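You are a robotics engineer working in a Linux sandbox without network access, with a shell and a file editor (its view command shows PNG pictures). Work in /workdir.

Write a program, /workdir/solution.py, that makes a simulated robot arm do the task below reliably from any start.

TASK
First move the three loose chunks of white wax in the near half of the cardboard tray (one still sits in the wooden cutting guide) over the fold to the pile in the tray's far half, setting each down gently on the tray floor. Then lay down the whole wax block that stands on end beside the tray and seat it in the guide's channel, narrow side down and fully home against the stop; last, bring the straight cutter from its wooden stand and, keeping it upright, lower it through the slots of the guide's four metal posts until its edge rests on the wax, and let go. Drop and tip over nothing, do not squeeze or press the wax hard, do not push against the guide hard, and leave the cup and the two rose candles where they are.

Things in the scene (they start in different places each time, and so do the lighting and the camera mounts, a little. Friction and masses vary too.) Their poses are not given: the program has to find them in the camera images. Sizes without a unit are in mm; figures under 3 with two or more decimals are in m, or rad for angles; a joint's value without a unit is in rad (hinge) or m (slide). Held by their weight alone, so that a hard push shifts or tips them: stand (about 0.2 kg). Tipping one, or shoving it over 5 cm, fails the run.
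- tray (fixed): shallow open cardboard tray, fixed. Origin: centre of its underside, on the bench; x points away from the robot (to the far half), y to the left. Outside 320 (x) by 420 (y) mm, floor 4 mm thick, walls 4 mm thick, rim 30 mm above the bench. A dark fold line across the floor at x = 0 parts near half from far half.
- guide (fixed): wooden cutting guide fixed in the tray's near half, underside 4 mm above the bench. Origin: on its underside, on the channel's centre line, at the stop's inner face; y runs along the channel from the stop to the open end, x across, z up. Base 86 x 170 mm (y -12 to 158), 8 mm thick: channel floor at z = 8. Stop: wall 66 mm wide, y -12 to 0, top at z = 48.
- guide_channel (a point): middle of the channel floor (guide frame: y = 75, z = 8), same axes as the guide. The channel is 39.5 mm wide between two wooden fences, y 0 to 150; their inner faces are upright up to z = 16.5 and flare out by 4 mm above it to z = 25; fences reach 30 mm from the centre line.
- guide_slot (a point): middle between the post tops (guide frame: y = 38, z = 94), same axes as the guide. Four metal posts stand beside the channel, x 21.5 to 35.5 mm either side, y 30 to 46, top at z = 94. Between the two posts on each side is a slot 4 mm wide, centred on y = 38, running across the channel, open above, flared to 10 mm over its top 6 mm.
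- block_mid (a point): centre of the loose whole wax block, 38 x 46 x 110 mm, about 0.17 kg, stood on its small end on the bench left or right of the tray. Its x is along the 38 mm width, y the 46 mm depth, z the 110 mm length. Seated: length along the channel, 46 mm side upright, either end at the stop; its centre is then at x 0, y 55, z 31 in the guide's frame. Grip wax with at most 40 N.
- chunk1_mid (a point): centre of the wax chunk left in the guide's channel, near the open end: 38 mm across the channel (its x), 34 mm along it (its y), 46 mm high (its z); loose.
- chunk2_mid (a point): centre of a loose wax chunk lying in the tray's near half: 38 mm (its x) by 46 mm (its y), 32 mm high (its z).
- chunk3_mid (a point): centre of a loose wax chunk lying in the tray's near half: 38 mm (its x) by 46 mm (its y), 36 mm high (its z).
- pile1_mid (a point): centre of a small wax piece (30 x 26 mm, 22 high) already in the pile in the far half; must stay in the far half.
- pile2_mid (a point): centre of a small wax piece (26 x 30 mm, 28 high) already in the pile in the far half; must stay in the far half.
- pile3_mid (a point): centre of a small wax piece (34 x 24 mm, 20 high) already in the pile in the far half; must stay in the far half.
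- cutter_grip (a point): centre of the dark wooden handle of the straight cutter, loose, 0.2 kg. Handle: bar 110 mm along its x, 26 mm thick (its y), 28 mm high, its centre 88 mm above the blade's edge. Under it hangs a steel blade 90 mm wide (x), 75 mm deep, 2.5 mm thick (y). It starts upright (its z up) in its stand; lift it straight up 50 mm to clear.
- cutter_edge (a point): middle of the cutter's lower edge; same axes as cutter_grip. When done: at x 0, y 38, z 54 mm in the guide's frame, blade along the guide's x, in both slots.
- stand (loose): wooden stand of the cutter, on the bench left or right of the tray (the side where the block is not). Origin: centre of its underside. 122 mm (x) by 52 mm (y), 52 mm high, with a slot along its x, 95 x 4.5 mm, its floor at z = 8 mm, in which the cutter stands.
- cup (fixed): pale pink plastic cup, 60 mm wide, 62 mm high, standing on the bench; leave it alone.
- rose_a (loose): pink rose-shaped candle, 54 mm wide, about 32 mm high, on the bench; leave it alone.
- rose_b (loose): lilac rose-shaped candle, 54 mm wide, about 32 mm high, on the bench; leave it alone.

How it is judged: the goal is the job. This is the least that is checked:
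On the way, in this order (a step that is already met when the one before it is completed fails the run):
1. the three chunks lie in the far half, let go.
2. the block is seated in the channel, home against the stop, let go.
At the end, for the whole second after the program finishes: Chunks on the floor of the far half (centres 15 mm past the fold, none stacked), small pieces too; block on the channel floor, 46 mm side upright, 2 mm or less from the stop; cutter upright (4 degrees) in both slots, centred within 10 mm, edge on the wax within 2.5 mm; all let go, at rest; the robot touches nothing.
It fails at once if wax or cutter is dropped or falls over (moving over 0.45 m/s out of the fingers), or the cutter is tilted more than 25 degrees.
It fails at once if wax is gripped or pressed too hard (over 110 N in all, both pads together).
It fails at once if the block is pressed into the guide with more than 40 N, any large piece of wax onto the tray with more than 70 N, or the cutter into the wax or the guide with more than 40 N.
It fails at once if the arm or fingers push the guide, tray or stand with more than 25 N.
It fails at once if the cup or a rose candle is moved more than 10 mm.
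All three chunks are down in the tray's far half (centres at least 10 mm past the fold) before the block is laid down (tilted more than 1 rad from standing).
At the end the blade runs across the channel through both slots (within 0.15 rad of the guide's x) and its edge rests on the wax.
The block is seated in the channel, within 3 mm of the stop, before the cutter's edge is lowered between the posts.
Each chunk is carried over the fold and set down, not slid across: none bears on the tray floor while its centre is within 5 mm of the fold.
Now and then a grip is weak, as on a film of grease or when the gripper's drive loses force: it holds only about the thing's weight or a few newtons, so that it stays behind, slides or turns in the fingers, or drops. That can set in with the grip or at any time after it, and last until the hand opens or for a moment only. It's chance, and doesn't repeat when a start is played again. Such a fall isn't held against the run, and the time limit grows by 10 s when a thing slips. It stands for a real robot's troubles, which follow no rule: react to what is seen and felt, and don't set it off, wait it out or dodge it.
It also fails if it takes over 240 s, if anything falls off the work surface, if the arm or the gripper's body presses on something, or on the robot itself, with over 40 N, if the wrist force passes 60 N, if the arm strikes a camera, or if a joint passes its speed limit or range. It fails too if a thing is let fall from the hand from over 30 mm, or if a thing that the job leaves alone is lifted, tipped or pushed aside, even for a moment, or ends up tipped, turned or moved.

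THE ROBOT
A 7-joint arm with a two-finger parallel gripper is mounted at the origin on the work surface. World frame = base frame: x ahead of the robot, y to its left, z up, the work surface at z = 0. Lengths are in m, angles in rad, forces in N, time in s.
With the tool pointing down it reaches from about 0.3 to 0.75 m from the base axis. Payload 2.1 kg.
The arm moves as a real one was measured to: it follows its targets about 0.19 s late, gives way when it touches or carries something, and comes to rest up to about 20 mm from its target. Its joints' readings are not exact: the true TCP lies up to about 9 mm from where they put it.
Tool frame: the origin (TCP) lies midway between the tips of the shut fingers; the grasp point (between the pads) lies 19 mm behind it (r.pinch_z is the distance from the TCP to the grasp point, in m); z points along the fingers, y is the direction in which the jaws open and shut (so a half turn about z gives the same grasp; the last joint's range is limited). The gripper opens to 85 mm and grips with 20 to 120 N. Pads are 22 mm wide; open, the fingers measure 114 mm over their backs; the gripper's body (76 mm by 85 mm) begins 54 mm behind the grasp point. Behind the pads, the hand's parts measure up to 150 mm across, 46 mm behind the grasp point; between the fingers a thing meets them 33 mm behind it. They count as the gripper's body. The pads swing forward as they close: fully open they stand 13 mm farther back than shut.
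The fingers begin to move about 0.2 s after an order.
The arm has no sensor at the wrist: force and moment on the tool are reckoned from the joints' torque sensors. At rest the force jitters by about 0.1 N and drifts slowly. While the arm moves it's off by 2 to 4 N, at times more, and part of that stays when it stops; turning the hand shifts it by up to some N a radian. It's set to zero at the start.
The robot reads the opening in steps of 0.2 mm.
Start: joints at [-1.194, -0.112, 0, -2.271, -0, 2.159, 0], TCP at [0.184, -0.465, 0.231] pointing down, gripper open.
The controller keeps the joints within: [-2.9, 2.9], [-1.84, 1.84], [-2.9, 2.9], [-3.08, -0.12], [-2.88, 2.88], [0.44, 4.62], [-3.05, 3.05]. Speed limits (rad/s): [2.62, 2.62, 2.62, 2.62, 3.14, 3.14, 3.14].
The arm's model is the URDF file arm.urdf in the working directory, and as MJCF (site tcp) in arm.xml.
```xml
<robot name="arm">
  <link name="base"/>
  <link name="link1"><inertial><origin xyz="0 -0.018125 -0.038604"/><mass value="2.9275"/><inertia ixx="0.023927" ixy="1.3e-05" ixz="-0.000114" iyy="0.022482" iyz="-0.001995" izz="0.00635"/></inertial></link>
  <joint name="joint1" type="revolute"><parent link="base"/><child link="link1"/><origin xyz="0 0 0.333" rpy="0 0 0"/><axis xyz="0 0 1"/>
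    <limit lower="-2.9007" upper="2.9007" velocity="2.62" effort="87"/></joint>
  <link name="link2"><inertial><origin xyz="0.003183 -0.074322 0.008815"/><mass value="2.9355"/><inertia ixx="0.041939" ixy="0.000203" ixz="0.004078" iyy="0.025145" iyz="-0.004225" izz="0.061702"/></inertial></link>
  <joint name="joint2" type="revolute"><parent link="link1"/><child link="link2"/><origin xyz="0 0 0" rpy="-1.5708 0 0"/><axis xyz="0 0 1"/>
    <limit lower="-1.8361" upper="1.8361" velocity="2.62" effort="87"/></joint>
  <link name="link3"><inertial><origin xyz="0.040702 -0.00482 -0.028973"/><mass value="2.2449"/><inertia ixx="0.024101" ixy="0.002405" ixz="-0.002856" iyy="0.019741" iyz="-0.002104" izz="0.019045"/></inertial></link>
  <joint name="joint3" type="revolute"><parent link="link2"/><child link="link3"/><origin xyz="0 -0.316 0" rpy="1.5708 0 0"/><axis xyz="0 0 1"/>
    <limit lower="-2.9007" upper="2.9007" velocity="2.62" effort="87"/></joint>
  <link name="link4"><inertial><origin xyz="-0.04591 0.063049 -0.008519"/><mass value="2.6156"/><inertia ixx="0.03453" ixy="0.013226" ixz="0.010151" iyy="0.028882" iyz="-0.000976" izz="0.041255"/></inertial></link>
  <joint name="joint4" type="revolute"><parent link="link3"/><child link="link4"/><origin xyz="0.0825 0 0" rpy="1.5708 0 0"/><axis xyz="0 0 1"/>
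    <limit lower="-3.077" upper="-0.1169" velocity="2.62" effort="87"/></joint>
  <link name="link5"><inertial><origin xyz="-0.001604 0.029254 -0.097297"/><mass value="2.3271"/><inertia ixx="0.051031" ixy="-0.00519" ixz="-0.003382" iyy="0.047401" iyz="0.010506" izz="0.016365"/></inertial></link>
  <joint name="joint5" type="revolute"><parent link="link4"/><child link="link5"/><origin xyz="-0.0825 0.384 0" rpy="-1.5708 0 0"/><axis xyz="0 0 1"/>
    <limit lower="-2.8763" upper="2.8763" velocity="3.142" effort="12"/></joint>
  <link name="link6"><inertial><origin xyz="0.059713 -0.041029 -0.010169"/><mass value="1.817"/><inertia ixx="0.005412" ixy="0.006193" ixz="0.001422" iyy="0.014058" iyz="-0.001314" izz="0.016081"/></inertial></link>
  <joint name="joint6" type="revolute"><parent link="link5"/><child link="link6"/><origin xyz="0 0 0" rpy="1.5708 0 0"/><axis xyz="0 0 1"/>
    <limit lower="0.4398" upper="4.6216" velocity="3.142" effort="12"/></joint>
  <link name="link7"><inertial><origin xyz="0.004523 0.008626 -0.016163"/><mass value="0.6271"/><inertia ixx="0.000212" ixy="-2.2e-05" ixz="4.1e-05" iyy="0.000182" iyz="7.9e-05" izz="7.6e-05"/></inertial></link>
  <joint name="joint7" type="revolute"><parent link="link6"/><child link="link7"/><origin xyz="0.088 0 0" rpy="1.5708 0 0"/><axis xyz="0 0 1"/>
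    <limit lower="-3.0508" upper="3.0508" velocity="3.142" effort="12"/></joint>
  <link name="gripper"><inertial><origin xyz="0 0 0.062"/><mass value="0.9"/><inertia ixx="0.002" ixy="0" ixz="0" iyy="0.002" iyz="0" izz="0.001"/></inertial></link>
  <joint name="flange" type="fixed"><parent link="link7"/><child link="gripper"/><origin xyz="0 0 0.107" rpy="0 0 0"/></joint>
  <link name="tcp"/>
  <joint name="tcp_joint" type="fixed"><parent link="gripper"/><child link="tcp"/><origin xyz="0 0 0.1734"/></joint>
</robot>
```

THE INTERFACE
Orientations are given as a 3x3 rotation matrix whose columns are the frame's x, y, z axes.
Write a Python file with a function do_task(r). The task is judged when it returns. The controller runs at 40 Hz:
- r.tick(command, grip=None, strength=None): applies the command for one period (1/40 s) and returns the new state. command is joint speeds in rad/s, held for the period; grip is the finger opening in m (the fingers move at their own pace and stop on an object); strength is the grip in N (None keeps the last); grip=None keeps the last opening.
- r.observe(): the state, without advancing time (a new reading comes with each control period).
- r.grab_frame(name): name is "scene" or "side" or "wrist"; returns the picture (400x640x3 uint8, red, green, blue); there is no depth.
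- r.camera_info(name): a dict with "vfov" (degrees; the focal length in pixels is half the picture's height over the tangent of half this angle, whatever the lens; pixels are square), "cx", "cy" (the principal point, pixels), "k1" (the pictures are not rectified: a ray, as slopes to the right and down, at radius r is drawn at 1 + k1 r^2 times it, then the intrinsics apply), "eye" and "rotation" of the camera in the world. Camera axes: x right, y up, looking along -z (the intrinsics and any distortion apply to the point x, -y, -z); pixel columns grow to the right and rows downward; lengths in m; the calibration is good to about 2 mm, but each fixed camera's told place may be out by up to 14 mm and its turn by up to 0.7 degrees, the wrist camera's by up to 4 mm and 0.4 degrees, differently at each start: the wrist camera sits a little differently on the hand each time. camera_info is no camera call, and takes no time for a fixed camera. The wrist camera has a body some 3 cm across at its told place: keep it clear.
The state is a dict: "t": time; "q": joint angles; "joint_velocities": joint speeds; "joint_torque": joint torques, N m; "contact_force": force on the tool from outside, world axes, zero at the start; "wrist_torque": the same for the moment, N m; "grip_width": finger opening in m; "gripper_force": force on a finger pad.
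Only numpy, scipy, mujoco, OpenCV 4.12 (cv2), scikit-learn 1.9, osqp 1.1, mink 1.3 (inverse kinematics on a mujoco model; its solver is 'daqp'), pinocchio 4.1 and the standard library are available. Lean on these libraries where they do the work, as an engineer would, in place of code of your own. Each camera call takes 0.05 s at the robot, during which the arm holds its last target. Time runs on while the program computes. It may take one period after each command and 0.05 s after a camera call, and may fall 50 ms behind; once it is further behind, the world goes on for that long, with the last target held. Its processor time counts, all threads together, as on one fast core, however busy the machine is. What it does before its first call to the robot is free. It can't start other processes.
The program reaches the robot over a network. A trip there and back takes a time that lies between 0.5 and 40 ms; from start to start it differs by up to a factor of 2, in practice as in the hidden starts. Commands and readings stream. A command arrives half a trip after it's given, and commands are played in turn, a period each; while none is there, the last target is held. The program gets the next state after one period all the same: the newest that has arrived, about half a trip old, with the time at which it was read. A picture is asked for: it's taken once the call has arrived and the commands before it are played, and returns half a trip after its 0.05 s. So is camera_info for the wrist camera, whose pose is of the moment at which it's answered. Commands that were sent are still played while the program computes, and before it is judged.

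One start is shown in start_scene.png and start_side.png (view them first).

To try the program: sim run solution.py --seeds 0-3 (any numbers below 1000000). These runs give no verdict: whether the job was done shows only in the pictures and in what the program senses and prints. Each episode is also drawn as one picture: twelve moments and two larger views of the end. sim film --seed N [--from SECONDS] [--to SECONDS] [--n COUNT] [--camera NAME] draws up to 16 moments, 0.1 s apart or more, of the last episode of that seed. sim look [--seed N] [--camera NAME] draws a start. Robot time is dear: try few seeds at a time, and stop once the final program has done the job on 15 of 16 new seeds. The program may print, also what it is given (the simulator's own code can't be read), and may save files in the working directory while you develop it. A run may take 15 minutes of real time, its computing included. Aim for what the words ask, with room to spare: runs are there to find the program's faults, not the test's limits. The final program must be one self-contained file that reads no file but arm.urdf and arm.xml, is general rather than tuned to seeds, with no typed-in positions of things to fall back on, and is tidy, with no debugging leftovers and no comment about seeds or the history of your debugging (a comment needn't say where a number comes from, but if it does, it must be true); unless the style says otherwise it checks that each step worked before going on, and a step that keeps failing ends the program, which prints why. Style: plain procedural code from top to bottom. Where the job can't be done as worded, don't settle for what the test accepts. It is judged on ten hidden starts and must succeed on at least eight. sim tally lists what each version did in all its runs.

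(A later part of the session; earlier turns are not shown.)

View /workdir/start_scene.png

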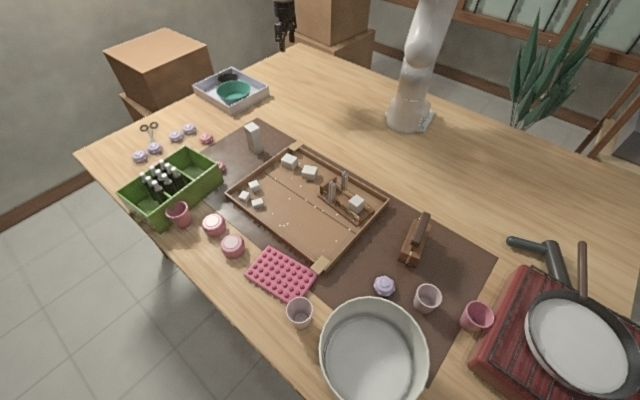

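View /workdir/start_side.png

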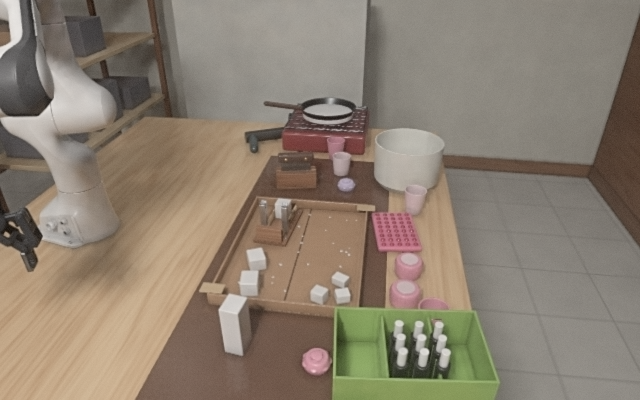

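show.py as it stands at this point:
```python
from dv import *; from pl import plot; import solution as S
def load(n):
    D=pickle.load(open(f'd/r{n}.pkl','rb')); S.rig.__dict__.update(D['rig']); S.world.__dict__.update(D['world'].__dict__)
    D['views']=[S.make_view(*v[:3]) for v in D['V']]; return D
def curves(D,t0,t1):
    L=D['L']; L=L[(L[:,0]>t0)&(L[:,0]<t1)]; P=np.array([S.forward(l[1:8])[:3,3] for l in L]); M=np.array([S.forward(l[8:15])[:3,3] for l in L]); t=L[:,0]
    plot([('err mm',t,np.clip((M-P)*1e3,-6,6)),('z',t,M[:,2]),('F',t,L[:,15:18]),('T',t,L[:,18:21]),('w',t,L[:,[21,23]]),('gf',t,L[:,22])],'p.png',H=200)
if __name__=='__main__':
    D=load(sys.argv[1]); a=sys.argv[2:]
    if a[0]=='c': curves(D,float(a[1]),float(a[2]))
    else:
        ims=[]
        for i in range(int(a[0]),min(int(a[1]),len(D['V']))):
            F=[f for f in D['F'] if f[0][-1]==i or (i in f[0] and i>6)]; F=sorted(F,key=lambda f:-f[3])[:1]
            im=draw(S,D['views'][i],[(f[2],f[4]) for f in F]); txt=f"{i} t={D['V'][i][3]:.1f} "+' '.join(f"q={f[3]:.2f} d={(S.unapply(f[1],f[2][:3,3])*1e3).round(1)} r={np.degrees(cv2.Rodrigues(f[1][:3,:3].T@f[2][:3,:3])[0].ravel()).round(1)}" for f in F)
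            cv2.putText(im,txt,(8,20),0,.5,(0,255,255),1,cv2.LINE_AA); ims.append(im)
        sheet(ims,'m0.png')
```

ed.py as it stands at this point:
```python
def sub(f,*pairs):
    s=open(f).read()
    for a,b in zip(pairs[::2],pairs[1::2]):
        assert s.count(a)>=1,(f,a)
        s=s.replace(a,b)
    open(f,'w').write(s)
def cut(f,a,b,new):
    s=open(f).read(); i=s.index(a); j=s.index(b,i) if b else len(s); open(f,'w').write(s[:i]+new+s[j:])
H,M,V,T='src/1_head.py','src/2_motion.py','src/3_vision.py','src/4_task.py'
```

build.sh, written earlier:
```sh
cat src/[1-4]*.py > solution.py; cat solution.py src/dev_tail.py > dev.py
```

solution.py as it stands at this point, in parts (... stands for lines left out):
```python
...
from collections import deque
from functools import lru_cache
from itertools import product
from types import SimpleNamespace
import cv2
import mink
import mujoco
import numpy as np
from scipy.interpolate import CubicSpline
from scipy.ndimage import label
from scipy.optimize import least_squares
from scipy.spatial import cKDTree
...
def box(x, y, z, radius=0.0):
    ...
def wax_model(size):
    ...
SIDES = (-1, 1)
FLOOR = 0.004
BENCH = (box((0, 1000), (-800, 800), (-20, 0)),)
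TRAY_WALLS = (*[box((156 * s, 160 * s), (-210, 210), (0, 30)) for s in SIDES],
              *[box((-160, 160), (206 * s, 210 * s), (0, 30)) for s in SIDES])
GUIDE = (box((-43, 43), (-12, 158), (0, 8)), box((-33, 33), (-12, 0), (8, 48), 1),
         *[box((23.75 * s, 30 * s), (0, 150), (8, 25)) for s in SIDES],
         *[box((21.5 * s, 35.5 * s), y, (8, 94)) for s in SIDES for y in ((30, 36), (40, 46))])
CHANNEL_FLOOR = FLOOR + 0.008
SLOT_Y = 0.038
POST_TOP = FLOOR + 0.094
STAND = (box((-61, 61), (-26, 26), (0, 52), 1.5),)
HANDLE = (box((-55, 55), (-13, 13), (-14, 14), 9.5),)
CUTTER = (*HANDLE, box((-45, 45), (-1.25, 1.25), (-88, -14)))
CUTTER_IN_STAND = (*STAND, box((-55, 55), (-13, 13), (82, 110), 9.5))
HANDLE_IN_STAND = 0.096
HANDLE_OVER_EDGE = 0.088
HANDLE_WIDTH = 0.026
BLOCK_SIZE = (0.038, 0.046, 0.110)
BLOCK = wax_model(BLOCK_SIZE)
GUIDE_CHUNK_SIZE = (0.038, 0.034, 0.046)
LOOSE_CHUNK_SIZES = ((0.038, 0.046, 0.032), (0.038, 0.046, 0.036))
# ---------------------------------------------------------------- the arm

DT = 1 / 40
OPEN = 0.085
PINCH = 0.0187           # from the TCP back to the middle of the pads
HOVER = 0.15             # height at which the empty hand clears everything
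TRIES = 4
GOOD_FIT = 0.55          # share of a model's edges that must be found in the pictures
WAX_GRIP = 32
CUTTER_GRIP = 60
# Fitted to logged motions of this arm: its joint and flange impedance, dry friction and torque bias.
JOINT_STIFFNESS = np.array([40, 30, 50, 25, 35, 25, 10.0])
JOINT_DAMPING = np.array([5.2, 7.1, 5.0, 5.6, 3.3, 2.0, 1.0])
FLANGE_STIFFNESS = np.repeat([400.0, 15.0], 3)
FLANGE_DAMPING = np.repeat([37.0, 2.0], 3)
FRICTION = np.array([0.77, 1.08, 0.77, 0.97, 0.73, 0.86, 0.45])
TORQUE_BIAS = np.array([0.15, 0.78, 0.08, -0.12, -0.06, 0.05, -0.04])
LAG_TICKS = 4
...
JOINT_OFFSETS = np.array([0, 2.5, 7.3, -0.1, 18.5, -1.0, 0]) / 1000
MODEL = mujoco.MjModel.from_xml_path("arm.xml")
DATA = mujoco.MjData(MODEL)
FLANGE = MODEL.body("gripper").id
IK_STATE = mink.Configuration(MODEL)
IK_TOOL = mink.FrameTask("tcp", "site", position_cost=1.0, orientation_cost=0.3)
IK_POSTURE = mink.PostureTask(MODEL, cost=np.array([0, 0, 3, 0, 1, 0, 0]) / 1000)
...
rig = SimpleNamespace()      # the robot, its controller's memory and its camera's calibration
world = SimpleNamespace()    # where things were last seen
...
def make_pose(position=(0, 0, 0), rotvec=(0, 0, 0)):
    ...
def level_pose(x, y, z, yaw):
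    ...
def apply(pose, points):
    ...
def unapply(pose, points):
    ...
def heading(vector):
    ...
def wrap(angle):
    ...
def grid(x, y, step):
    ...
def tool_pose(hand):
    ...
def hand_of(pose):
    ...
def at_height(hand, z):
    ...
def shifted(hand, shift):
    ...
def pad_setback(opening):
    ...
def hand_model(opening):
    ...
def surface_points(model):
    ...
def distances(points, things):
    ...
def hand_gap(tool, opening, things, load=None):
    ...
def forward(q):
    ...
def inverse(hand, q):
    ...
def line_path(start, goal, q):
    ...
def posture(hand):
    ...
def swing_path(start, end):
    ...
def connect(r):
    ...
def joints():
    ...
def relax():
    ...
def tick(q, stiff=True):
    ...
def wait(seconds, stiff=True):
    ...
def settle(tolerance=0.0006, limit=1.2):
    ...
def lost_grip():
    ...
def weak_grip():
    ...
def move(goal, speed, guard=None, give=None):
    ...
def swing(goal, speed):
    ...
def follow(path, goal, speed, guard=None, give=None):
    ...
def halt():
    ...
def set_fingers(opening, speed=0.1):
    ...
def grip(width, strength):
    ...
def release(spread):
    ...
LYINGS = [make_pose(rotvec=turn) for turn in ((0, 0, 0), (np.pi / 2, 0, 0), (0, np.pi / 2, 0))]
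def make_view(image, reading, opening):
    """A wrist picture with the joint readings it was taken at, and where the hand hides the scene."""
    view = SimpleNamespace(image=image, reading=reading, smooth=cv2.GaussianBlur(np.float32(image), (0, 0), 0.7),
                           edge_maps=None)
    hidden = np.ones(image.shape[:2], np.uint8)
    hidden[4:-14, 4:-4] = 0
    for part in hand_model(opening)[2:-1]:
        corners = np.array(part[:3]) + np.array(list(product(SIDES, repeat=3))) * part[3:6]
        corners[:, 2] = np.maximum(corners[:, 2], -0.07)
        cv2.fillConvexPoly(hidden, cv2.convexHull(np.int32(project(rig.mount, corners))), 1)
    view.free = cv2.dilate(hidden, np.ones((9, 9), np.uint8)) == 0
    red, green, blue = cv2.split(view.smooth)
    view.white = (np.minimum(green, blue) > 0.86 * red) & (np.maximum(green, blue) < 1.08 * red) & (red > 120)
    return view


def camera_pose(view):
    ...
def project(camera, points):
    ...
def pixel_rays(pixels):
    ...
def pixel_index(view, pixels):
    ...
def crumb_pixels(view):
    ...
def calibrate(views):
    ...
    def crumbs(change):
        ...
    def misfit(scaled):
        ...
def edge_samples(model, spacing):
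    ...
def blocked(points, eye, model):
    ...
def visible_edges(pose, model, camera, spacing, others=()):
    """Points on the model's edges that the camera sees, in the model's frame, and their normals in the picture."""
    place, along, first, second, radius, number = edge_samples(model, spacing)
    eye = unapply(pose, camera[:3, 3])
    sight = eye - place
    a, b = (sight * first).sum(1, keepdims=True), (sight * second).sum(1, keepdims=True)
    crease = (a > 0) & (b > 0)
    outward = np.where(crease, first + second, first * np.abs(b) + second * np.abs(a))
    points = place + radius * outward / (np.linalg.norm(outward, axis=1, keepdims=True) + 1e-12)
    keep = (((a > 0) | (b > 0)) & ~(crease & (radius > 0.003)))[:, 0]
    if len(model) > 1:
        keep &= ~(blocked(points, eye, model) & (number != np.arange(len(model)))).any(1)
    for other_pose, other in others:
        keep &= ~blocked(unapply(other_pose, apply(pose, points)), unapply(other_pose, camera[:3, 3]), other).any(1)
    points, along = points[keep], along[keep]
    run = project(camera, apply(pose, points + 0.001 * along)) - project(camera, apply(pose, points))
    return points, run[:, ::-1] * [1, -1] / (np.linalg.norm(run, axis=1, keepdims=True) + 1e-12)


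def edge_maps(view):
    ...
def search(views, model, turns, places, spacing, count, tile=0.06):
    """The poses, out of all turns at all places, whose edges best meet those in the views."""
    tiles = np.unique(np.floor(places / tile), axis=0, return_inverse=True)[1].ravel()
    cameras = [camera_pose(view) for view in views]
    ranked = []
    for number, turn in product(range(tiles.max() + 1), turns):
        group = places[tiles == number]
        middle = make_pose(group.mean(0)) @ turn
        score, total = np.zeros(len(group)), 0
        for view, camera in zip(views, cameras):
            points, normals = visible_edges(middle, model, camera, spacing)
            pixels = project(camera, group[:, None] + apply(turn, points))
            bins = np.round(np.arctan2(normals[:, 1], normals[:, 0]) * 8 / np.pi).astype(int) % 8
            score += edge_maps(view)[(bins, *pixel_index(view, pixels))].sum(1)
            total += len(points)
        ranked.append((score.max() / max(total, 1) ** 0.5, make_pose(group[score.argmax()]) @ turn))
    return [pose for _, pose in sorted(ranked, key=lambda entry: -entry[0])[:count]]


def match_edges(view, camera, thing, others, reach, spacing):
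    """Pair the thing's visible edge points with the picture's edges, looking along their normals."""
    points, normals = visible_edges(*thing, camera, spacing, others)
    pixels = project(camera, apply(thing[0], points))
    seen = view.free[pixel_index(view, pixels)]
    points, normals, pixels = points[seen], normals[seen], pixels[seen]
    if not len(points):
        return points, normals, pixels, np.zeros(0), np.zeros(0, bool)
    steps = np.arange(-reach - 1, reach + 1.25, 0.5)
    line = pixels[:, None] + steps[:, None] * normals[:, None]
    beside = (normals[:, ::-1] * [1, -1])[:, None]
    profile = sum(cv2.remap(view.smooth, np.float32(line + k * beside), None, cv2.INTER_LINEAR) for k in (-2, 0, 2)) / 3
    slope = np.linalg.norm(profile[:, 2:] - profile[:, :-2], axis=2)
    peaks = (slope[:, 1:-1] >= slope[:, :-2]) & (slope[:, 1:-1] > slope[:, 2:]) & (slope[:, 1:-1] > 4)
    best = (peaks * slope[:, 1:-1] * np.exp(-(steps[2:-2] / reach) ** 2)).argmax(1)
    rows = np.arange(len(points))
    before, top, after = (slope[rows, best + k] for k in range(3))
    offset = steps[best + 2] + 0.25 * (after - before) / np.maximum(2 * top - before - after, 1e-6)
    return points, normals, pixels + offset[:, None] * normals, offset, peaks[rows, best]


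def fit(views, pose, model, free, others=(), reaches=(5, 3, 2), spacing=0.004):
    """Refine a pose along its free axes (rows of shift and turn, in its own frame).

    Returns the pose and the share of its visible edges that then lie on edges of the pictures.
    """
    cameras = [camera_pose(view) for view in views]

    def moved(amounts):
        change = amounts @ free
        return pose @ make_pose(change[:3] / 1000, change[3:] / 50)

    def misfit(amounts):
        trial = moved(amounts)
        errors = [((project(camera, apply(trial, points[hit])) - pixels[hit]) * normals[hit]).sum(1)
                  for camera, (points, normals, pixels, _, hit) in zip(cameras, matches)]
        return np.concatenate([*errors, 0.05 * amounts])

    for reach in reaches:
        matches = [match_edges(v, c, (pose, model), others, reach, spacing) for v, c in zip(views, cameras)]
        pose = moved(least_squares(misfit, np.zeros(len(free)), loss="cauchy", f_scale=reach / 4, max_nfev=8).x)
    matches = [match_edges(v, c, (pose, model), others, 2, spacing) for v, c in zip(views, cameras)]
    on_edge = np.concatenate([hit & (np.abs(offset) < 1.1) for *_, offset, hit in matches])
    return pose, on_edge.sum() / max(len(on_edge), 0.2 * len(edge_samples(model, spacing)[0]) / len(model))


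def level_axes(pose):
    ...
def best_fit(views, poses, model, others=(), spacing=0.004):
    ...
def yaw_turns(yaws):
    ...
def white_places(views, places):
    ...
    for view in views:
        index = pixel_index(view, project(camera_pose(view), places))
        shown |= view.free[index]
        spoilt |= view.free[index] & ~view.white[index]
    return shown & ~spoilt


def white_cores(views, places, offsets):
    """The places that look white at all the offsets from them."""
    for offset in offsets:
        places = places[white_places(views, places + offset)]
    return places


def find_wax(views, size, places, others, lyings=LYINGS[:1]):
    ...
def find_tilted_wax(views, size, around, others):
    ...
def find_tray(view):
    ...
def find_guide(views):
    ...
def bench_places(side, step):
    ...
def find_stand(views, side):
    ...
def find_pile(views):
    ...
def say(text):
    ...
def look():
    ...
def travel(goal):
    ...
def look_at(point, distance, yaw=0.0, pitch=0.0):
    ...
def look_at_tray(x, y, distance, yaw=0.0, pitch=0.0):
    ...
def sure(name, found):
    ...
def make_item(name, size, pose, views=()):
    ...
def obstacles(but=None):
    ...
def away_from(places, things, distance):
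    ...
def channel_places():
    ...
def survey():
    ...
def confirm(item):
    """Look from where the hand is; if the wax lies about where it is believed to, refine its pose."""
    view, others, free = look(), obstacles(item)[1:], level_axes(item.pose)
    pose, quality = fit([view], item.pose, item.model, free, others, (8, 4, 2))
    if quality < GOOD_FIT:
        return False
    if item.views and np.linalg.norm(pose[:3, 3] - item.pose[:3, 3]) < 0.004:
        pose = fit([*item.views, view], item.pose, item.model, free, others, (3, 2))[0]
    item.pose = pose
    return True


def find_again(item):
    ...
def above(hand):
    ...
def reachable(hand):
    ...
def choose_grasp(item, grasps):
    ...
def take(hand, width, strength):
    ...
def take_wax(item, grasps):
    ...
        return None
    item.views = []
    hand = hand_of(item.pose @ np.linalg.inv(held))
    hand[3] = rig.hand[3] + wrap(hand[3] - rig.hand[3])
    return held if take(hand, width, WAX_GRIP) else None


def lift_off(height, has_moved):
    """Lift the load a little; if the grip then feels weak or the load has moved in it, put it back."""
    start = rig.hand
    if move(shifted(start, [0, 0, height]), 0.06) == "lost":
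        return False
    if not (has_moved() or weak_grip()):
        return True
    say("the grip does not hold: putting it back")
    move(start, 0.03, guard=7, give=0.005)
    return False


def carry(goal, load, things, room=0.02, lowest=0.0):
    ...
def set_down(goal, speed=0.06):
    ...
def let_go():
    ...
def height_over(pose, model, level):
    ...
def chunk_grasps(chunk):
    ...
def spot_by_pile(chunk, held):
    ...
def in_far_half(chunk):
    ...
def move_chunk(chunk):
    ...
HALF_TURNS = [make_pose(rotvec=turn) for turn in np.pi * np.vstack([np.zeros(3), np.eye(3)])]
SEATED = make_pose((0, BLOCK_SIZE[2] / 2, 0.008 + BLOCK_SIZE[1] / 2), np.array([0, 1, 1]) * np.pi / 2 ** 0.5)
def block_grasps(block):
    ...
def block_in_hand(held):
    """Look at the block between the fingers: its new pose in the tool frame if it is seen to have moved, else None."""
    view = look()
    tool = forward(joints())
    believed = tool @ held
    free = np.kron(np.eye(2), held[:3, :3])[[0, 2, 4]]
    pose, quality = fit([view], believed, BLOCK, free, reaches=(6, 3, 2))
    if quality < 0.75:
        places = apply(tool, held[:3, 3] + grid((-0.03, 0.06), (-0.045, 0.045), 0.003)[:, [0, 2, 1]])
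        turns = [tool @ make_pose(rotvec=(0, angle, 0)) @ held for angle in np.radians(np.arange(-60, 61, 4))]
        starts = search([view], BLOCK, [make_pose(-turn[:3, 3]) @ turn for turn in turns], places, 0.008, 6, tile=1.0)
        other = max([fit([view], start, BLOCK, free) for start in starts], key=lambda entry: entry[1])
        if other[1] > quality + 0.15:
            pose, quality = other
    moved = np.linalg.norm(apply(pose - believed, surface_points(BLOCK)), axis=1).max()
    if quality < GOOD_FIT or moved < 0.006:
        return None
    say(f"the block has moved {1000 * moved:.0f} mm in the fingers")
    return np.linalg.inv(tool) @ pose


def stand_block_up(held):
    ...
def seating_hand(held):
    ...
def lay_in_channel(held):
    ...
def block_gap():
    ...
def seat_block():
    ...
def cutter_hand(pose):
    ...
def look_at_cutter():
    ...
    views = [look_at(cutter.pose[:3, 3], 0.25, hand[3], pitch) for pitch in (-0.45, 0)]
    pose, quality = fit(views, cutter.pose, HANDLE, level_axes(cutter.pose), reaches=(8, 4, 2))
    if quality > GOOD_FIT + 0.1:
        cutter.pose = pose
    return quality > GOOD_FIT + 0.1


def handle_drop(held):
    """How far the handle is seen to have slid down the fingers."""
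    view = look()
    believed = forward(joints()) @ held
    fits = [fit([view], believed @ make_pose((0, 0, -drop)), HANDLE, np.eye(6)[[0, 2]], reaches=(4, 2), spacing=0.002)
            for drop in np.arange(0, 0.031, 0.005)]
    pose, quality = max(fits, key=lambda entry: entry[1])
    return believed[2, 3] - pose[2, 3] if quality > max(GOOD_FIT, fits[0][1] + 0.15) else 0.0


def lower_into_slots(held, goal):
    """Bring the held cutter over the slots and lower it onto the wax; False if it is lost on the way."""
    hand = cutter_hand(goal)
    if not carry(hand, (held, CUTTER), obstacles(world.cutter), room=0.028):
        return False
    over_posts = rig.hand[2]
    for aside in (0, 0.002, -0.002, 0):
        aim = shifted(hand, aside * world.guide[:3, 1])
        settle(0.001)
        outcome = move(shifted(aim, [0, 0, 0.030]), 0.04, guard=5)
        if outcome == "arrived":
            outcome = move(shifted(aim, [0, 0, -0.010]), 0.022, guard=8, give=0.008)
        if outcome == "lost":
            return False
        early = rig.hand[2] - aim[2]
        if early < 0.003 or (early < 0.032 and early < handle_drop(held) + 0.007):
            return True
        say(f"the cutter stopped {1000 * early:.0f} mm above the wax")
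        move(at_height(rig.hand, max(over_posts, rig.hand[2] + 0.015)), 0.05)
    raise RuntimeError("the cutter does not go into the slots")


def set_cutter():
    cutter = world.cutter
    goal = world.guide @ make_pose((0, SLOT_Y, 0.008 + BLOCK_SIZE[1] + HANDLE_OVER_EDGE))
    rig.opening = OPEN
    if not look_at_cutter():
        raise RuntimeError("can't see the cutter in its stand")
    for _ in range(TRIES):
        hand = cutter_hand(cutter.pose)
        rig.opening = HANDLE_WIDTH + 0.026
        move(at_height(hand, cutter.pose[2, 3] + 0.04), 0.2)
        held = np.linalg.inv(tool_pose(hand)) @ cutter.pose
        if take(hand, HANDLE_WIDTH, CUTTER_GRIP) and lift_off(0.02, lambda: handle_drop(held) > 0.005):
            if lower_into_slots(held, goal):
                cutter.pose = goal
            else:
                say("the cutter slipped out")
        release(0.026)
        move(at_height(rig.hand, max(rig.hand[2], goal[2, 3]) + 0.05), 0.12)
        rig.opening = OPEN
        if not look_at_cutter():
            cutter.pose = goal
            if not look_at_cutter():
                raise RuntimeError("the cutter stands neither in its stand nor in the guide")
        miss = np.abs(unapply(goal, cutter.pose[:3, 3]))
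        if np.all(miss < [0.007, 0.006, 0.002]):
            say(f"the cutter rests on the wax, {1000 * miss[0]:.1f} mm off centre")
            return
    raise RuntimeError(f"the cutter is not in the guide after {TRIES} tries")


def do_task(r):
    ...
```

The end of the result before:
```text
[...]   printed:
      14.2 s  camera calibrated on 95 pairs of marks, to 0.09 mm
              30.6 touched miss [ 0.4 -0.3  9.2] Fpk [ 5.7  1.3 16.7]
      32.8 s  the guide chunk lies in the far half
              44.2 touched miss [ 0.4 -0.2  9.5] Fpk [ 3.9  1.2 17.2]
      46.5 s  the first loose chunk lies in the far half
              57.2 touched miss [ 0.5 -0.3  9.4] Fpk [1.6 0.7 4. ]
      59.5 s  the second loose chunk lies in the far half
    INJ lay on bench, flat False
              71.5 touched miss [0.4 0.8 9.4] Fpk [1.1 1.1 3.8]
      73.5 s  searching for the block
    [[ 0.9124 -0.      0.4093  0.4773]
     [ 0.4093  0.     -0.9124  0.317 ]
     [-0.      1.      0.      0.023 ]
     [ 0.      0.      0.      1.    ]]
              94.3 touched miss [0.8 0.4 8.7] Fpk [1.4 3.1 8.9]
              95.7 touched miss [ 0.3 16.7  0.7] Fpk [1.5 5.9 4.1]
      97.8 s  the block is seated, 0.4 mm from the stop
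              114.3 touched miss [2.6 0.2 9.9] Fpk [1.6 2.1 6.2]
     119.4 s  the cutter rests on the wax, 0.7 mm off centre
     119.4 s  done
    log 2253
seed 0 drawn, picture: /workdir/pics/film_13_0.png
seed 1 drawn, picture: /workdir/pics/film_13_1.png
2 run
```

```bash
cd /workdir; python show.py 8174 17 35
```

View /workdir/m0.png

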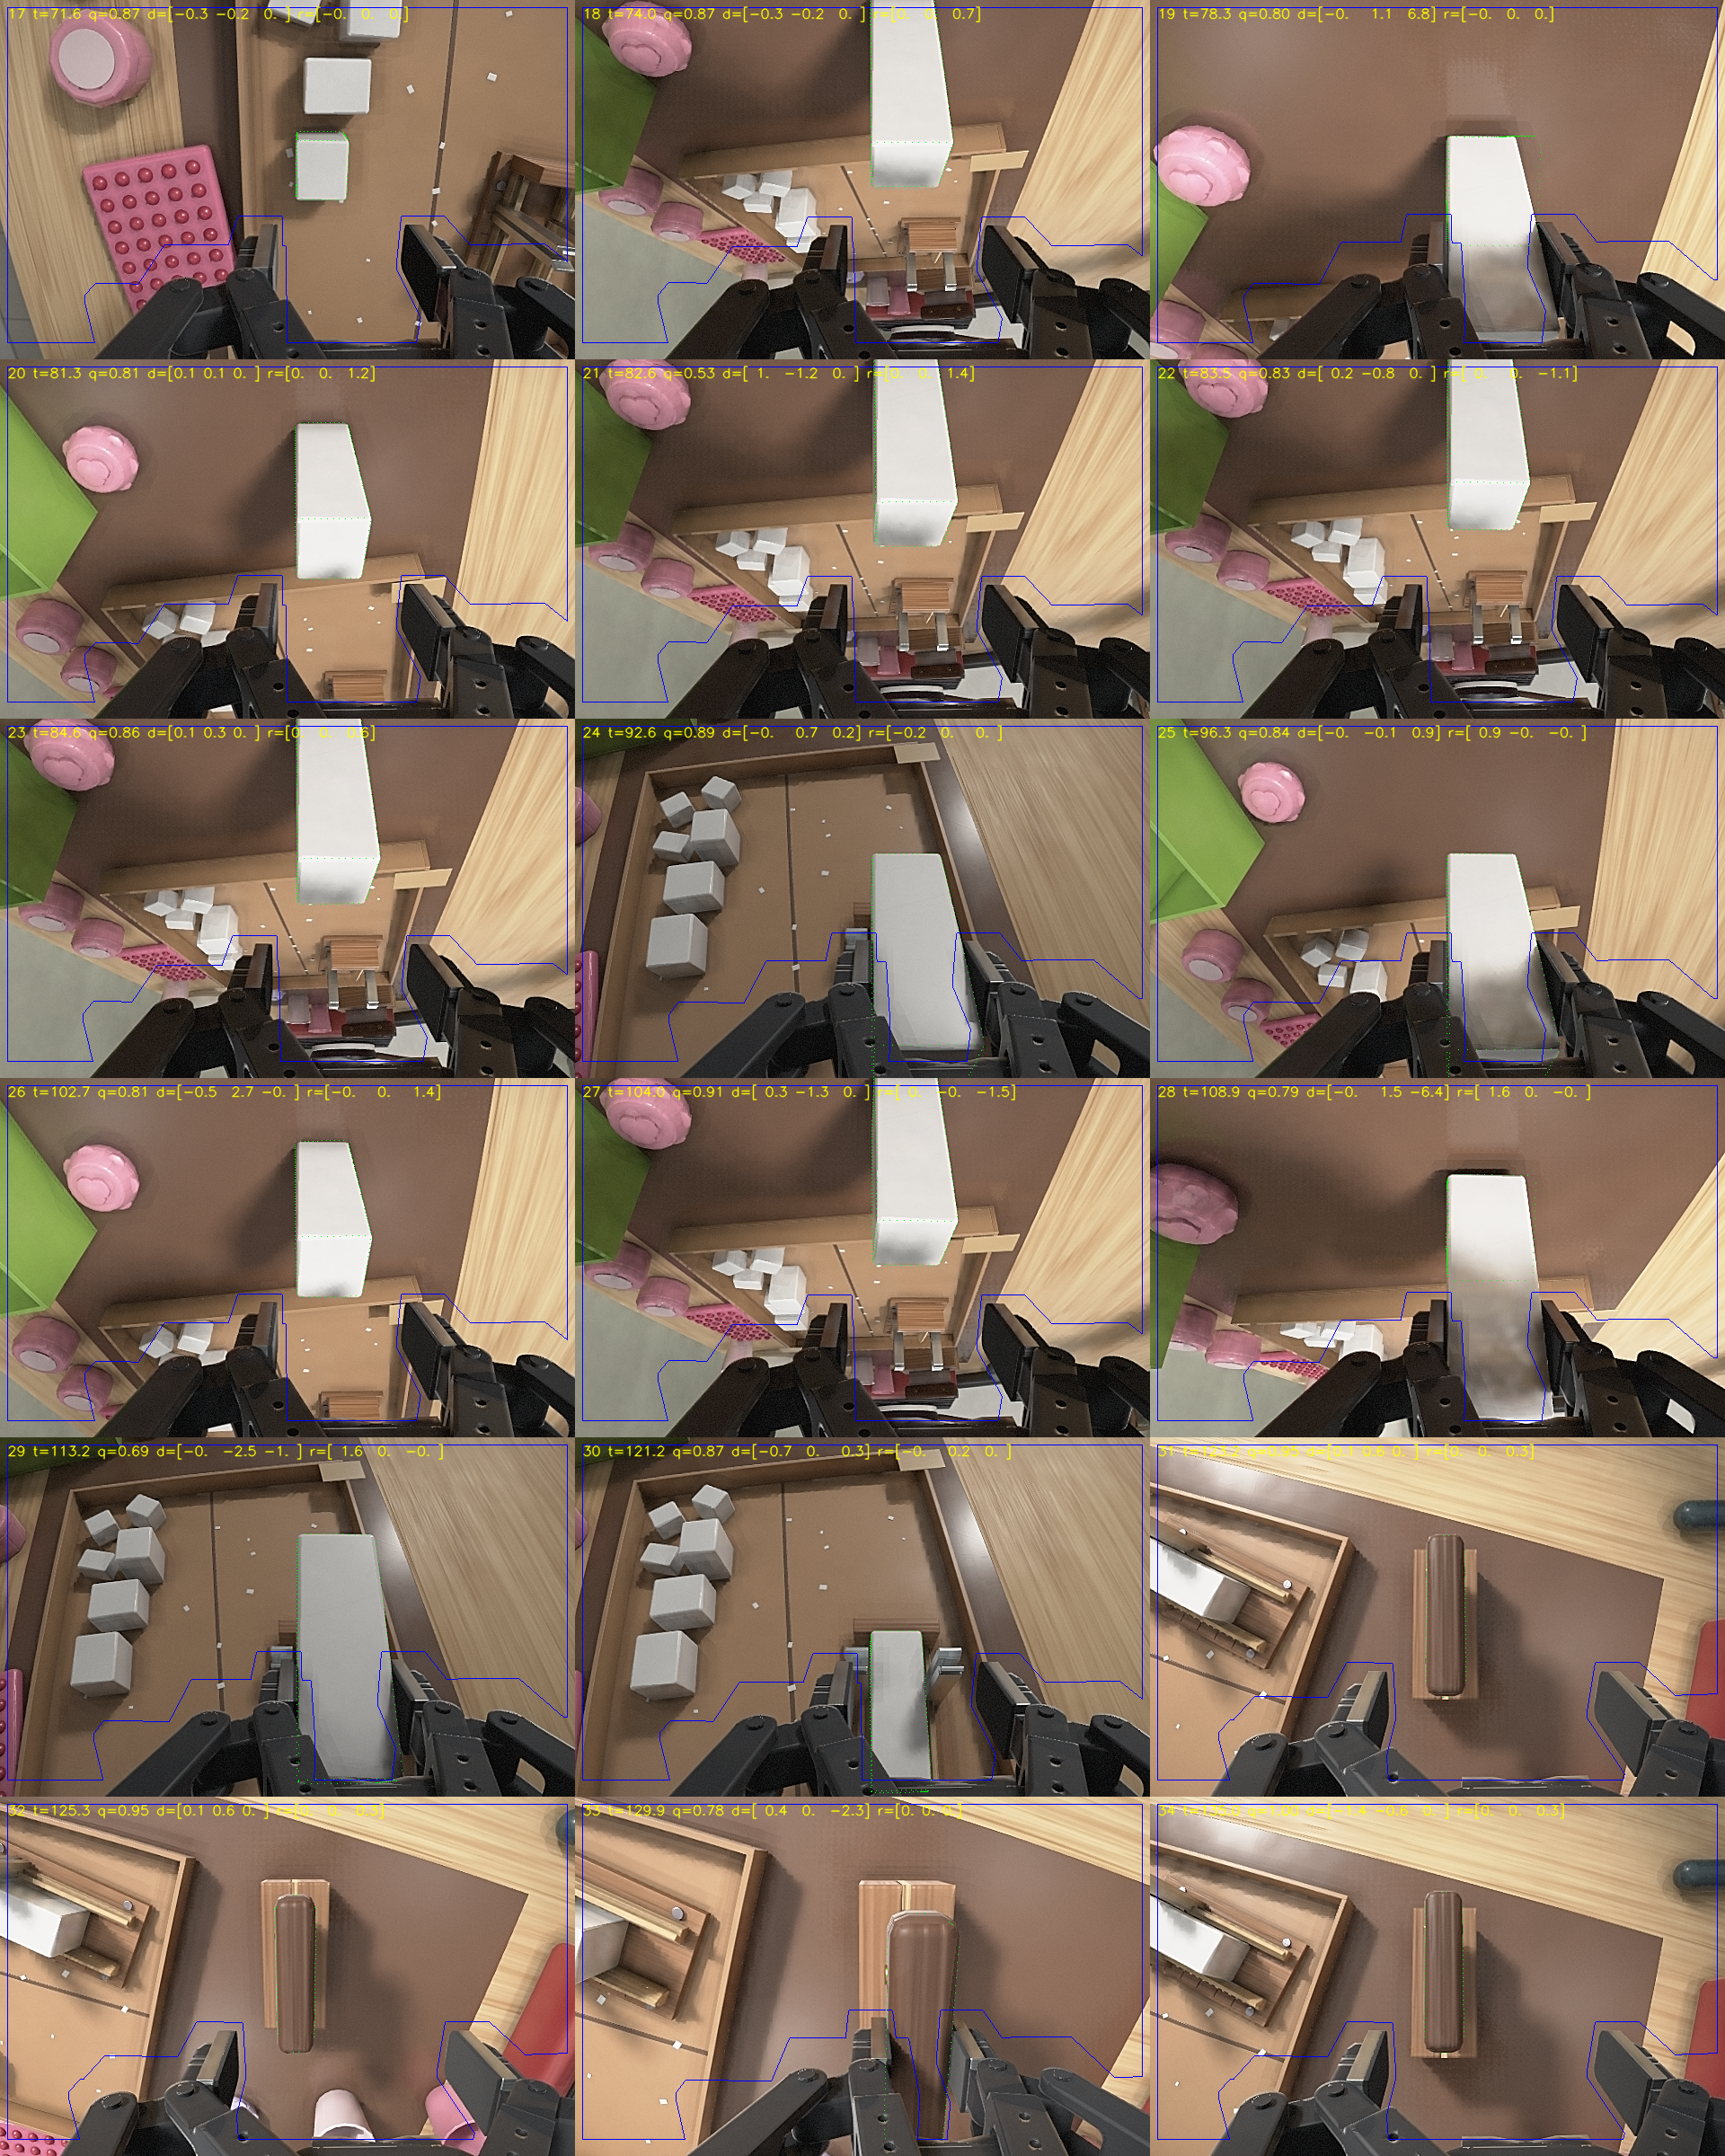

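```bash
cd /workdir; python - <<'E'
from ed import *
sub(V,'''"""Points on the model's edges that the camera sees, in the model's frame, and their normals in the picture."""''','''"""Points on the model's edges that the camera sees (in the model's frame), their normals in the picture,
    and which of them lie on a box's outline."""''',
"(np.linalg.norm(run, axis=1, keepdims=True) + 1e-12)\n","(np.linalg.norm(run, axis=1, keepdims=True) + 1e-12), ~crease[keep, 0]\n",
"points, normals = visible_edges(middle","points, normals, _ = visible_edges(middle")
cut(V,"def match_edges","    steps = np.arange(-reach",'''def match_edges(view, camera, thing, others, reach, spacing):
    """Pair the thing's visible edge points with the picture's edges, looking along their normals."""
    points, normals, outline = visible_edges(*thing, camera, spacing, others)
    pixels = project(camera, apply(thing[0], points))
    seen = view.free[pixel_index(view, pixels)]
    points, normals, outline, pixels = points[seen], normals[seen], outline[seen], pixels[seen]
    if not len(points):
        return points, normals, pixels, outline, outline
''')
sub(V,"    return points, normals, pixels + offset[:, None] * normals, offset, peaks[rows, best]","""    hit = peaks[rows, best]
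    close = max(1.1, 0.0006 * rig.focal / np.linalg.norm(thing[0][:3, 3] - camera[:3, 3]))
    return points, normals, pixels + offset[:, None] * normals, hit, (hit & (np.abs(offset) < close))[outline]""",
"(points, normals, pixels, _, hit) in","(points, normals, pixels, hit, _) in",
"""    matches = [match_edges(v, c, (pose, model), others, 2, spacing) for v, c in zip(views, cameras)]
    on_edge = np.concatenate([hit & (np.abs(offset) < 1.1) for *_, offset, hit in matches])
""","""    on_edge = np.concatenate([match_edges(v, c, (pose, model), others, 2.5, spacing)[-1] for v, c in zip(views, cameras)])
""","the share of its visible edges that then lie on","the share of its visible outline that then lies on",
'''    """Pair the thing's visible edge points with the picture's edges, looking along their normals."""''','''    """Pair the thing's visible edge points with the picture's edges, looking along their normals.

    Returns the points, their normals, the paired pixels, which points found an edge, and for the
    outline's points whether that edge is close.
    """''',
"def white_cores",'''def white_overlap(view, pose, model):
    """How well the outline of a piece of wax agrees with the white in and around it, from 0 to 1."""
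    inside = np.zeros(view.free.shape, np.uint8)
    corners = apply(pose, np.array(list(product(SIDES, repeat=3))) * model[0][3:6])
    cv2.fillConvexPoly(inside, cv2.convexHull(np.int32(np.round(project(camera_pose(view), corners)))), 1)
    around = (cv2.dilate(inside, np.ones((21, 21), np.uint8)) > 0) & view.free
    inside, white = inside[around] > 0, view.white[around]
    return (inside & white).sum() / max((inside | white).sum(), 1)


def white_cores''')
cut(T,"    if quality < 0.75:\n        places = apply(tool","    moved = np.linalg",'''    if quality < 0.8:
        places = apply(tool, held[:3, 3] + grid((-0.03, 0.06), (-0.045, 0.045), 0.003)[:, [0, 2, 1]])
        turns = [tool @ make_pose(rotvec=(0, angle, 0)) @ held for angle in np.radians(np.arange(-30, 61, 3))]
        starts = search([view], BLOCK, [make_pose(-turn[:3, 3]) @ turn for turn in turns], places, 0.008, 12, tile=1.0)
        fits = [(pose, quality + 0.15)] + [fit([view], start, BLOCK, free) for start in starts]
        pose, quality = max(fits, key=lambda entry: entry[1] + 2 * white_overlap(view, entry[0], BLOCK))
''')
sub(T,"""    if item.views and np.linalg.norm(pose[:3, 3] - item.pose[:3, 3]) < 0.004:
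        pose = fit([*item.views, view], item.pose, item.model, free, others, (3, 2))[0]
    item.pose = pose
""","""    unmoved = np.linalg.norm(pose[:3, 3] - item.pose[:3, 3]) < 0.004
    item.views = [*item.views, view] if unmoved else [view]
    item.pose = fit(item.views, pose, item.model, free, others, (4, 2))[0]
""")
sub(H,"TRIES = 4","TRIES = 5","share of a model's edges","share of a model's outline")
sub('dv.py',"p,n=S","p,n,_=S")
E
sh build.sh; cat > t7.py <<'E'
from show import *
import glob
S.say=lambda t:print('      ',t)
for fn in sorted(glob.glob('d/r*.pkl')):
    n=fn[3:-4]; D=load(n); V=D['views']; print(n); seen=set(); qs=[]
    for f in D['F']:
        i=f[0][0]
        if len(f[0])>1 or i<7 or i in seen: continue
        seen.add(i); v=V[i]; w=D['V'][i][2]; tool=S.forward(v.reading+S.rig.offsets); S.look=lambda:v; S.joints=lambda:v.reading+S.rig.offsets
        held=np.linalg.inv(tool)@f[1]
        if f[4][0][5]>.05 and w<.05 and np.linalg.norm(held[:3,3])<.06:
            P,q=S.fit([v],f[1],S.BLOCK,np.kron(np.eye(2),held[:3,:3])[[0,2,4]],reaches=(6,3,2))
            print('   block',i,round(q,2),'iou %.2f'%S.white_overlap(v,P,S.BLOCK),'mv %.1f'%(np.linalg.norm(S.apply(P-f[1],S.surface_points(S.BLOCK)),axis=1).max()*1e3)); S.block_in_hand(held)
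            o=[]
            for ang,dx,dz in [(-8,0,0),(-20,0,0),(-40,0,0),(0,.007,-.007),(-10,-.006,-.006)]:
                wrong=S.make_pose((dx,0,dz-S.PINCH),(0,np.radians(ang),0))@S.make_pose((0,0,S.PINCH))@held; sy=S.say; S.say=lambda t:0; g=S.block_in_hand(wrong); S.say=sy
                o.append(None if g is None else round(float(np.linalg.norm(S.apply(g-held,S.surface_points(S.BLOCK)),axis=1).max()*1e3)))
            print('        wrong belief ->',o)
        elif f[4][0][3]>.05 and w<.03: print('   handle',i,[round(S.handle_drop(held@S.make_pose((0,0,d)))*1e3,1) for d in (0,.007,.014,.025)])
        elif f[4][0][3]<.05: 
            m=S.wax_model(tuple(np.array(f[4][0][3:6])*2)); qs.append(round(float(S.fit([v],f[1],m,S.level_axes(f[1]),[(S.world.guide,S.GUIDE)],(8,4,2))[1]),2))
    print('   confirm',qs)
E
OMP_NUM_THREADS=1 python t7.py
```

```text
0
   block 14 0.91 iou 0.96 mv 2.7
        wrong belief -> [11, 31, 3, 3, 31]
   handle 18 [np.float64(6.1), np.float64(13.0), np.float64(20.1), np.float64(31.1)]
   confirm [1.0, 0.98, 0.96, 1.0, 0.92, 0.96, 0.99, 0.86]
1691
   block 18 1.0 iou 0.89 mv 1.4
        wrong belief -> [3, 1, 1, 1, 1]
   block 19 1.0 iou 0.36 mv 0.7
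        wrong belief -> [1, 8, 1, 1, 9]
   block 22 0.98 iou 0.00 mv 2.1
        wrong belief -> [12, 32, 2, None, 91]
   block 23 0.89 iou 0.97 mv 2.6
        wrong belief -> [3, 3, 3, 3, 3]
   handle 27 [np.float64(20.4), np.float64(27.4), np.float64(25.4), np.float64(26.0)]
   confirm [0.98, 0.92, 0.94, 1.0, 0.92, 0.96, 0.84, 1.0, 0.97, 0.68, 0.92]
2253
   block 18 1.0 iou 0.99 mv 1.3
        wrong belief -> [1, 1, 1, 1, 1]
   block 19 1.0 iou 0.83 mv 1.6
        wrong belief -> [2, 2, 2, 2, 2]
   handle 23 [0.0, np.float64(23.2), np.float64(30.1), np.float64(26.7)]
   confirm [0.88, 0.81, 0.81, 0.85, 0.98, 1.0, 1.0, 0.96, 0.82]
6935
   block 14 1.0 iou 0.81 mv 3.1
        wrong belief -> [3, 9, 9, 3, 3]
   confirm [0.87, 0.87, 0.83, 0.77, 1.0, 1.0, 0.88, 0.88]
7525
   block 14 1.0 iou 0.96 mv 3.4
        wrong belief -> [10, 2, 2, 4, 64]
   confirm [0.98, 1.0, 0.86, 0.8, 0.76, 0.92, 0.95, 0.91]
8174
   block 19 0.5 iou 0.49 mv 29.0
       the block has moved 87 mm in the fingers
        wrong belief -> [89, 34, 34, 85, 33]
   block 24 0.5 iou 0.72 mv 0.9
       the block has moved 32 mm in the fingers
        wrong belief -> [33, 33, 33, 32, 32]
   block 25 0.86 iou 0.67 mv 1.6
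        wrong belief -> [2, 68, 4, 64, 79]
   block 28 0.98 iou 0.52 mv 2.1
        wrong belief -> [90, 2, 2, 2, 91]
   block 29 0.81 iou 0.89 mv 4.4
        wrong belief -> [7, 3, 3, 4, 3]
   handle 33 [np.float64(31.5), np.float64(19.3), np.float64(26.4), 0.0]
   handle 36 [np.float64(12.0), np.float64(19.0), np.float64(26.0), 0.0]
   confirm [0.98, 0.98, 0.98, 1.0, 1.0, 0.22, 0.98, 0.83, 0.81, 0.85, 0.59, 0.96, 0.9, 0.84, 0.99, 0.9]
829
   block 14 1.0 iou 0.97 mv 3.1
        wrong belief -> [3, 5, 5, 5, 3]
   confirm [1.0, 0.94, 0.98, 0.98, 0.92, 0.84, 0.69, 0.97]
8840
   block 14 1.0 iou 0.98 mv 2.3
        wrong belief -> [2, 2, 2, 2, 2]
   confirm [0.85, 0.88, 0.98, 1.0, 0.84, 0.76, 0.81, 0.89]
```

```bash
cd /workdir; python - <<'E'
from show import *
ims=[]
for n,i in [(1691,19),(1691,22),(8174,28),(8174,25),(8174,19),(6935,14)]:
    D=load(n); v=D['views'][i]; im=v.image[...,::-1].copy()
    for c in cv2.findContours(np.uint8(v.white&v.free),1,1)[0]: cv2.polylines(im,[c],True,(0,0,255))
    ims.append(im); print(v.smooth[[150,200,250,300],370].round())
sheet(ims,'m0.png')
E
```

View /workdir/m0.png

```text
[[175. 165. 156.]
 [185. 172. 160.]
 [149. 128. 110.]
 [138. 119.  99.]]
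[[94. 88. 83.]
 [94. 83. 76.]
 [94. 84. 76.]
 [98. 87. 79.]]
[[241. 238. 235.]
 [224. 218. 211.]
 [160. 148. 134.]
 [152. 137. 122.]]
[[179. 165. 155.]
 [229. 226. 223.]
 [232. 229. 224.]
 [151. 141. 132.]]
[[ 86.  68.  58.]
 [240. 237. 234.]
 [241. 239. 235.]
 [160. 146. 133.]]
[[176. 173. 173.]
 [173. 171. 171.]
 [167. 166. 165.]
 [158. 156. 156.]]
```

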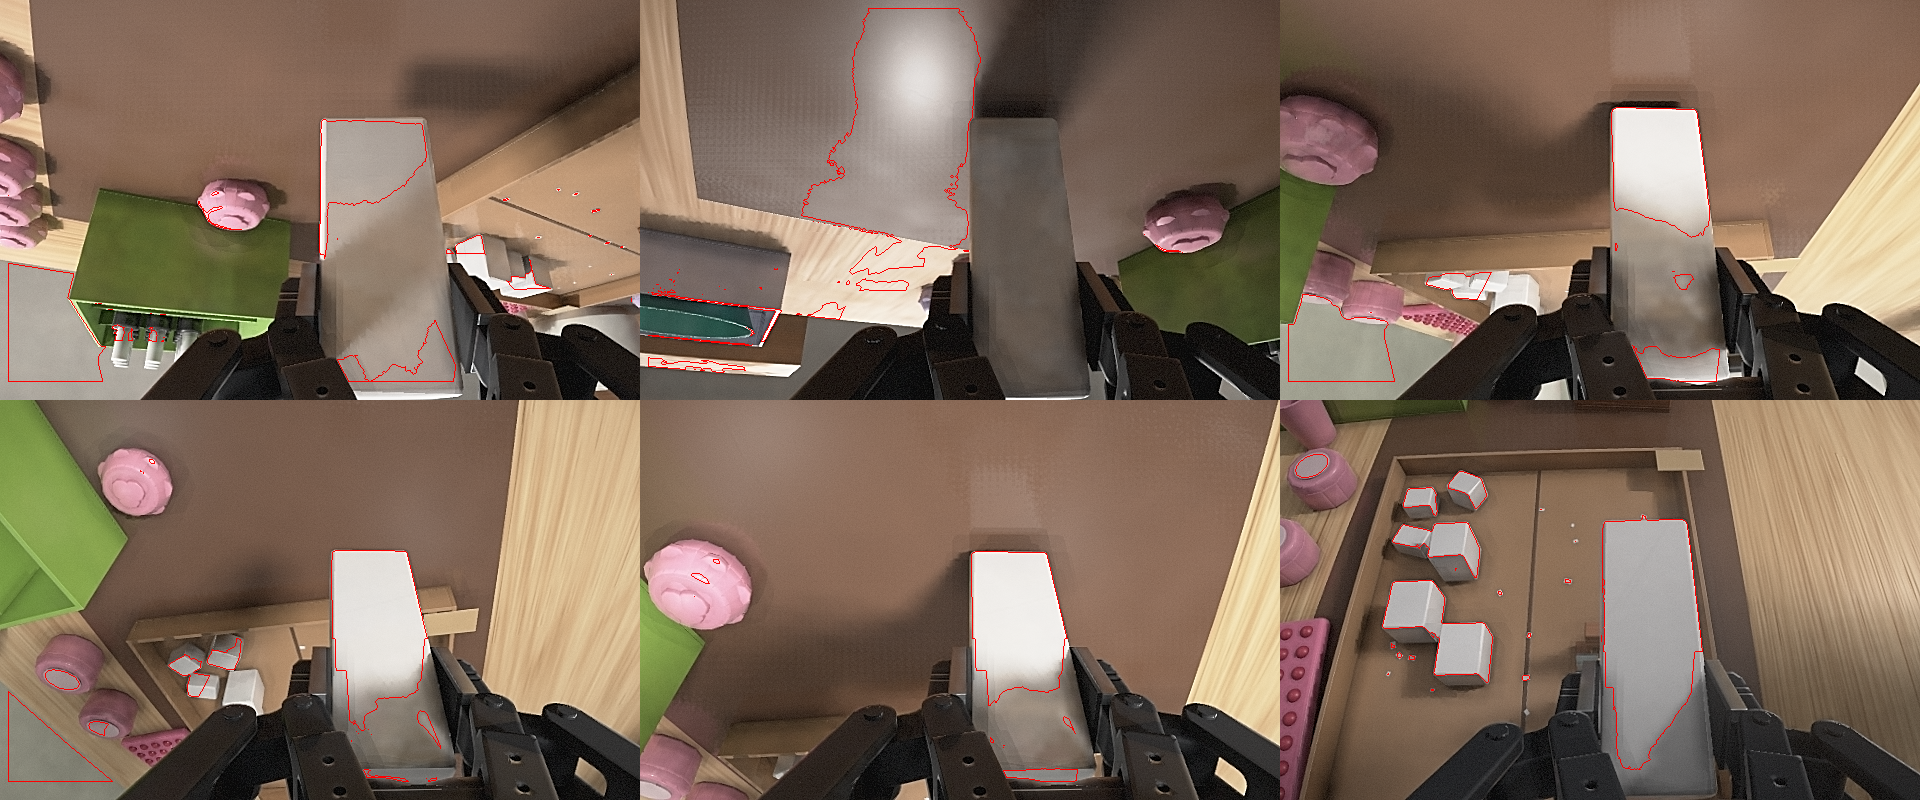

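```bash
cd /workdir; python - <<'E'
from ed import *
cut(V,"def white_overlap","def white_cores","")
sub(V,"> 0.86 * red) & (np.maximum(green, blue) < 1.08 * red) & (red > 120)","> 0.8 * red) & (np.maximum(green, blue) < 1.1 * red) & (red > 90)")
cut(T,"    if quality < 0.8:\n        places = apply(tool","    moved = np.linalg",'''    if quality < 0.8:
        pads = np.array([0, 0, -PINCH])
        slides = apply(tool, pads + grid((-0.015, 0.015), (-0.009, 0.021), 0.002)[:, [0, 2, 1]])
        pivots = [make_pose(-tool[:3, 3]) @ tool @ make_pose(rotvec=(0, angle, 0)) @ make_pose(-pads) @ held
                  for angle in np.radians(np.arange(-30, 61, 3))]
        fits = [fit([view], start, BLOCK, free, reaches=(3, 2))
                for start in search([view], BLOCK, pivots, slides, 0.006, 10, tile=1.0)]
        other = max(fits, key=lambda entry: entry[1])
        if other[1] > quality + 0.15:
            pose, quality = other
''')
cut(T,"def handle_drop","def lower_into","")
cut(T,"        if outcome == \"lost\":\n            return False\n        early","        say(f\"the cutter stopped",'''        if outcome == "touched" and 0.003 < rig.hand[2] - aim[2] < IN_SLOTS:
            # Either it rubs in the slots or it has slid down the fingers: a firmer push gets it to the wax.
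            outcome = move(shifted(aim, [0, 0, -0.010]), 0.022, guard=12, give=0.015)
        if outcome == "lost":
            return False
        early = rig.hand[2] - aim[2]
        if early < IN_SLOTS:
            return True
''')
sub(T,"move(shifted(aim, [0, 0, 0.030]), 0.04, guard=5)","move(shifted(aim, [0, 0, IN_SLOTS]), 0.04, guard=5)"," and lift_off(0.02, lambda: handle_drop(held) > 0.005):"," and lift_off(0.02):",
"def lift_off(height, has_moved):","def lift_off(height, has_moved=lambda: False):",
"""the cutter


def cutter_hand""","""the cutter

IN_SLOTS = 0.031         # an edge this high over the wax is past the slots' flared mouths


def cutter_hand""")
sub('t7.py',"'iou %.2f'%S.white_overlap(v,P,S.BLOCK),","","        elif f[4][0][3]>.05 and w<.03: print('   handle',i,[round(S.handle_drop(held@S.make_pose((0,0,d)))*1e3,1) for d in (0,.007,.014,.025)])\n","","(0,.007,-.007),(-10,-.006,-.006)","(0,-.007,-.007),(-10,-.006,-.006)")
E
sh build.sh; OMP_NUM_THREADS=1 python t7.py | grep -v confirm
```

```text
0
   block 14 0.91 mv 2.7
        wrong belief -> [3, 31, 3, 3, 31]
1691
   block 18 1.0 mv 1.4
        wrong belief -> [3, 1, 1, 1, 1]
   block 19 1.0 mv 0.7
        wrong belief -> [1, 1, 1, 1, 1]
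   block 22 0.98 mv 2.1
        wrong belief -> [2, 2, 2, 2, 2]
   block 23 0.89 mv 2.6
        wrong belief -> [3, 3, 3, 3, None]
2253
   block 18 1.0 mv 1.3
        wrong belief -> [1, 1, 1, 1, 1]
   block 19 1.0 mv 1.6
        wrong belief -> [2, 2, 2, 2, 2]
6935
   block 14 1.0 mv 3.1
        wrong belief -> [3, 3, 3, 3, 3]
7525
   block 14 1.0 mv 3.4
        wrong belief -> [2, 2, 2, 2, 2]
8174
   block 19 0.5 mv 29.0
       the block has moved 33 mm in the fingers
        wrong belief -> [34, 34, 34, 34, 35]
   block 24 0.5 mv 0.9
       the block has moved 33 mm in the fingers
        wrong belief -> [33, 33, 33, 33, 33]
   block 25 0.86 mv 1.6
        wrong belief -> [2, 1, 2, 5, 1]
   block 28 0.98 mv 2.1
        wrong belief -> [2, 2, 2, 2, 2]
   block 29 0.81 mv 4.4
        wrong belief -> [3, 3, 3, None, 3]
829
   block 14 1.0 mv 3.1
        wrong belief -> [3, 3, 3, 5, 3]
8840
   block 14 1.0 mv 2.3
        wrong belief -> [2, 2, 2, 2, 2]
```

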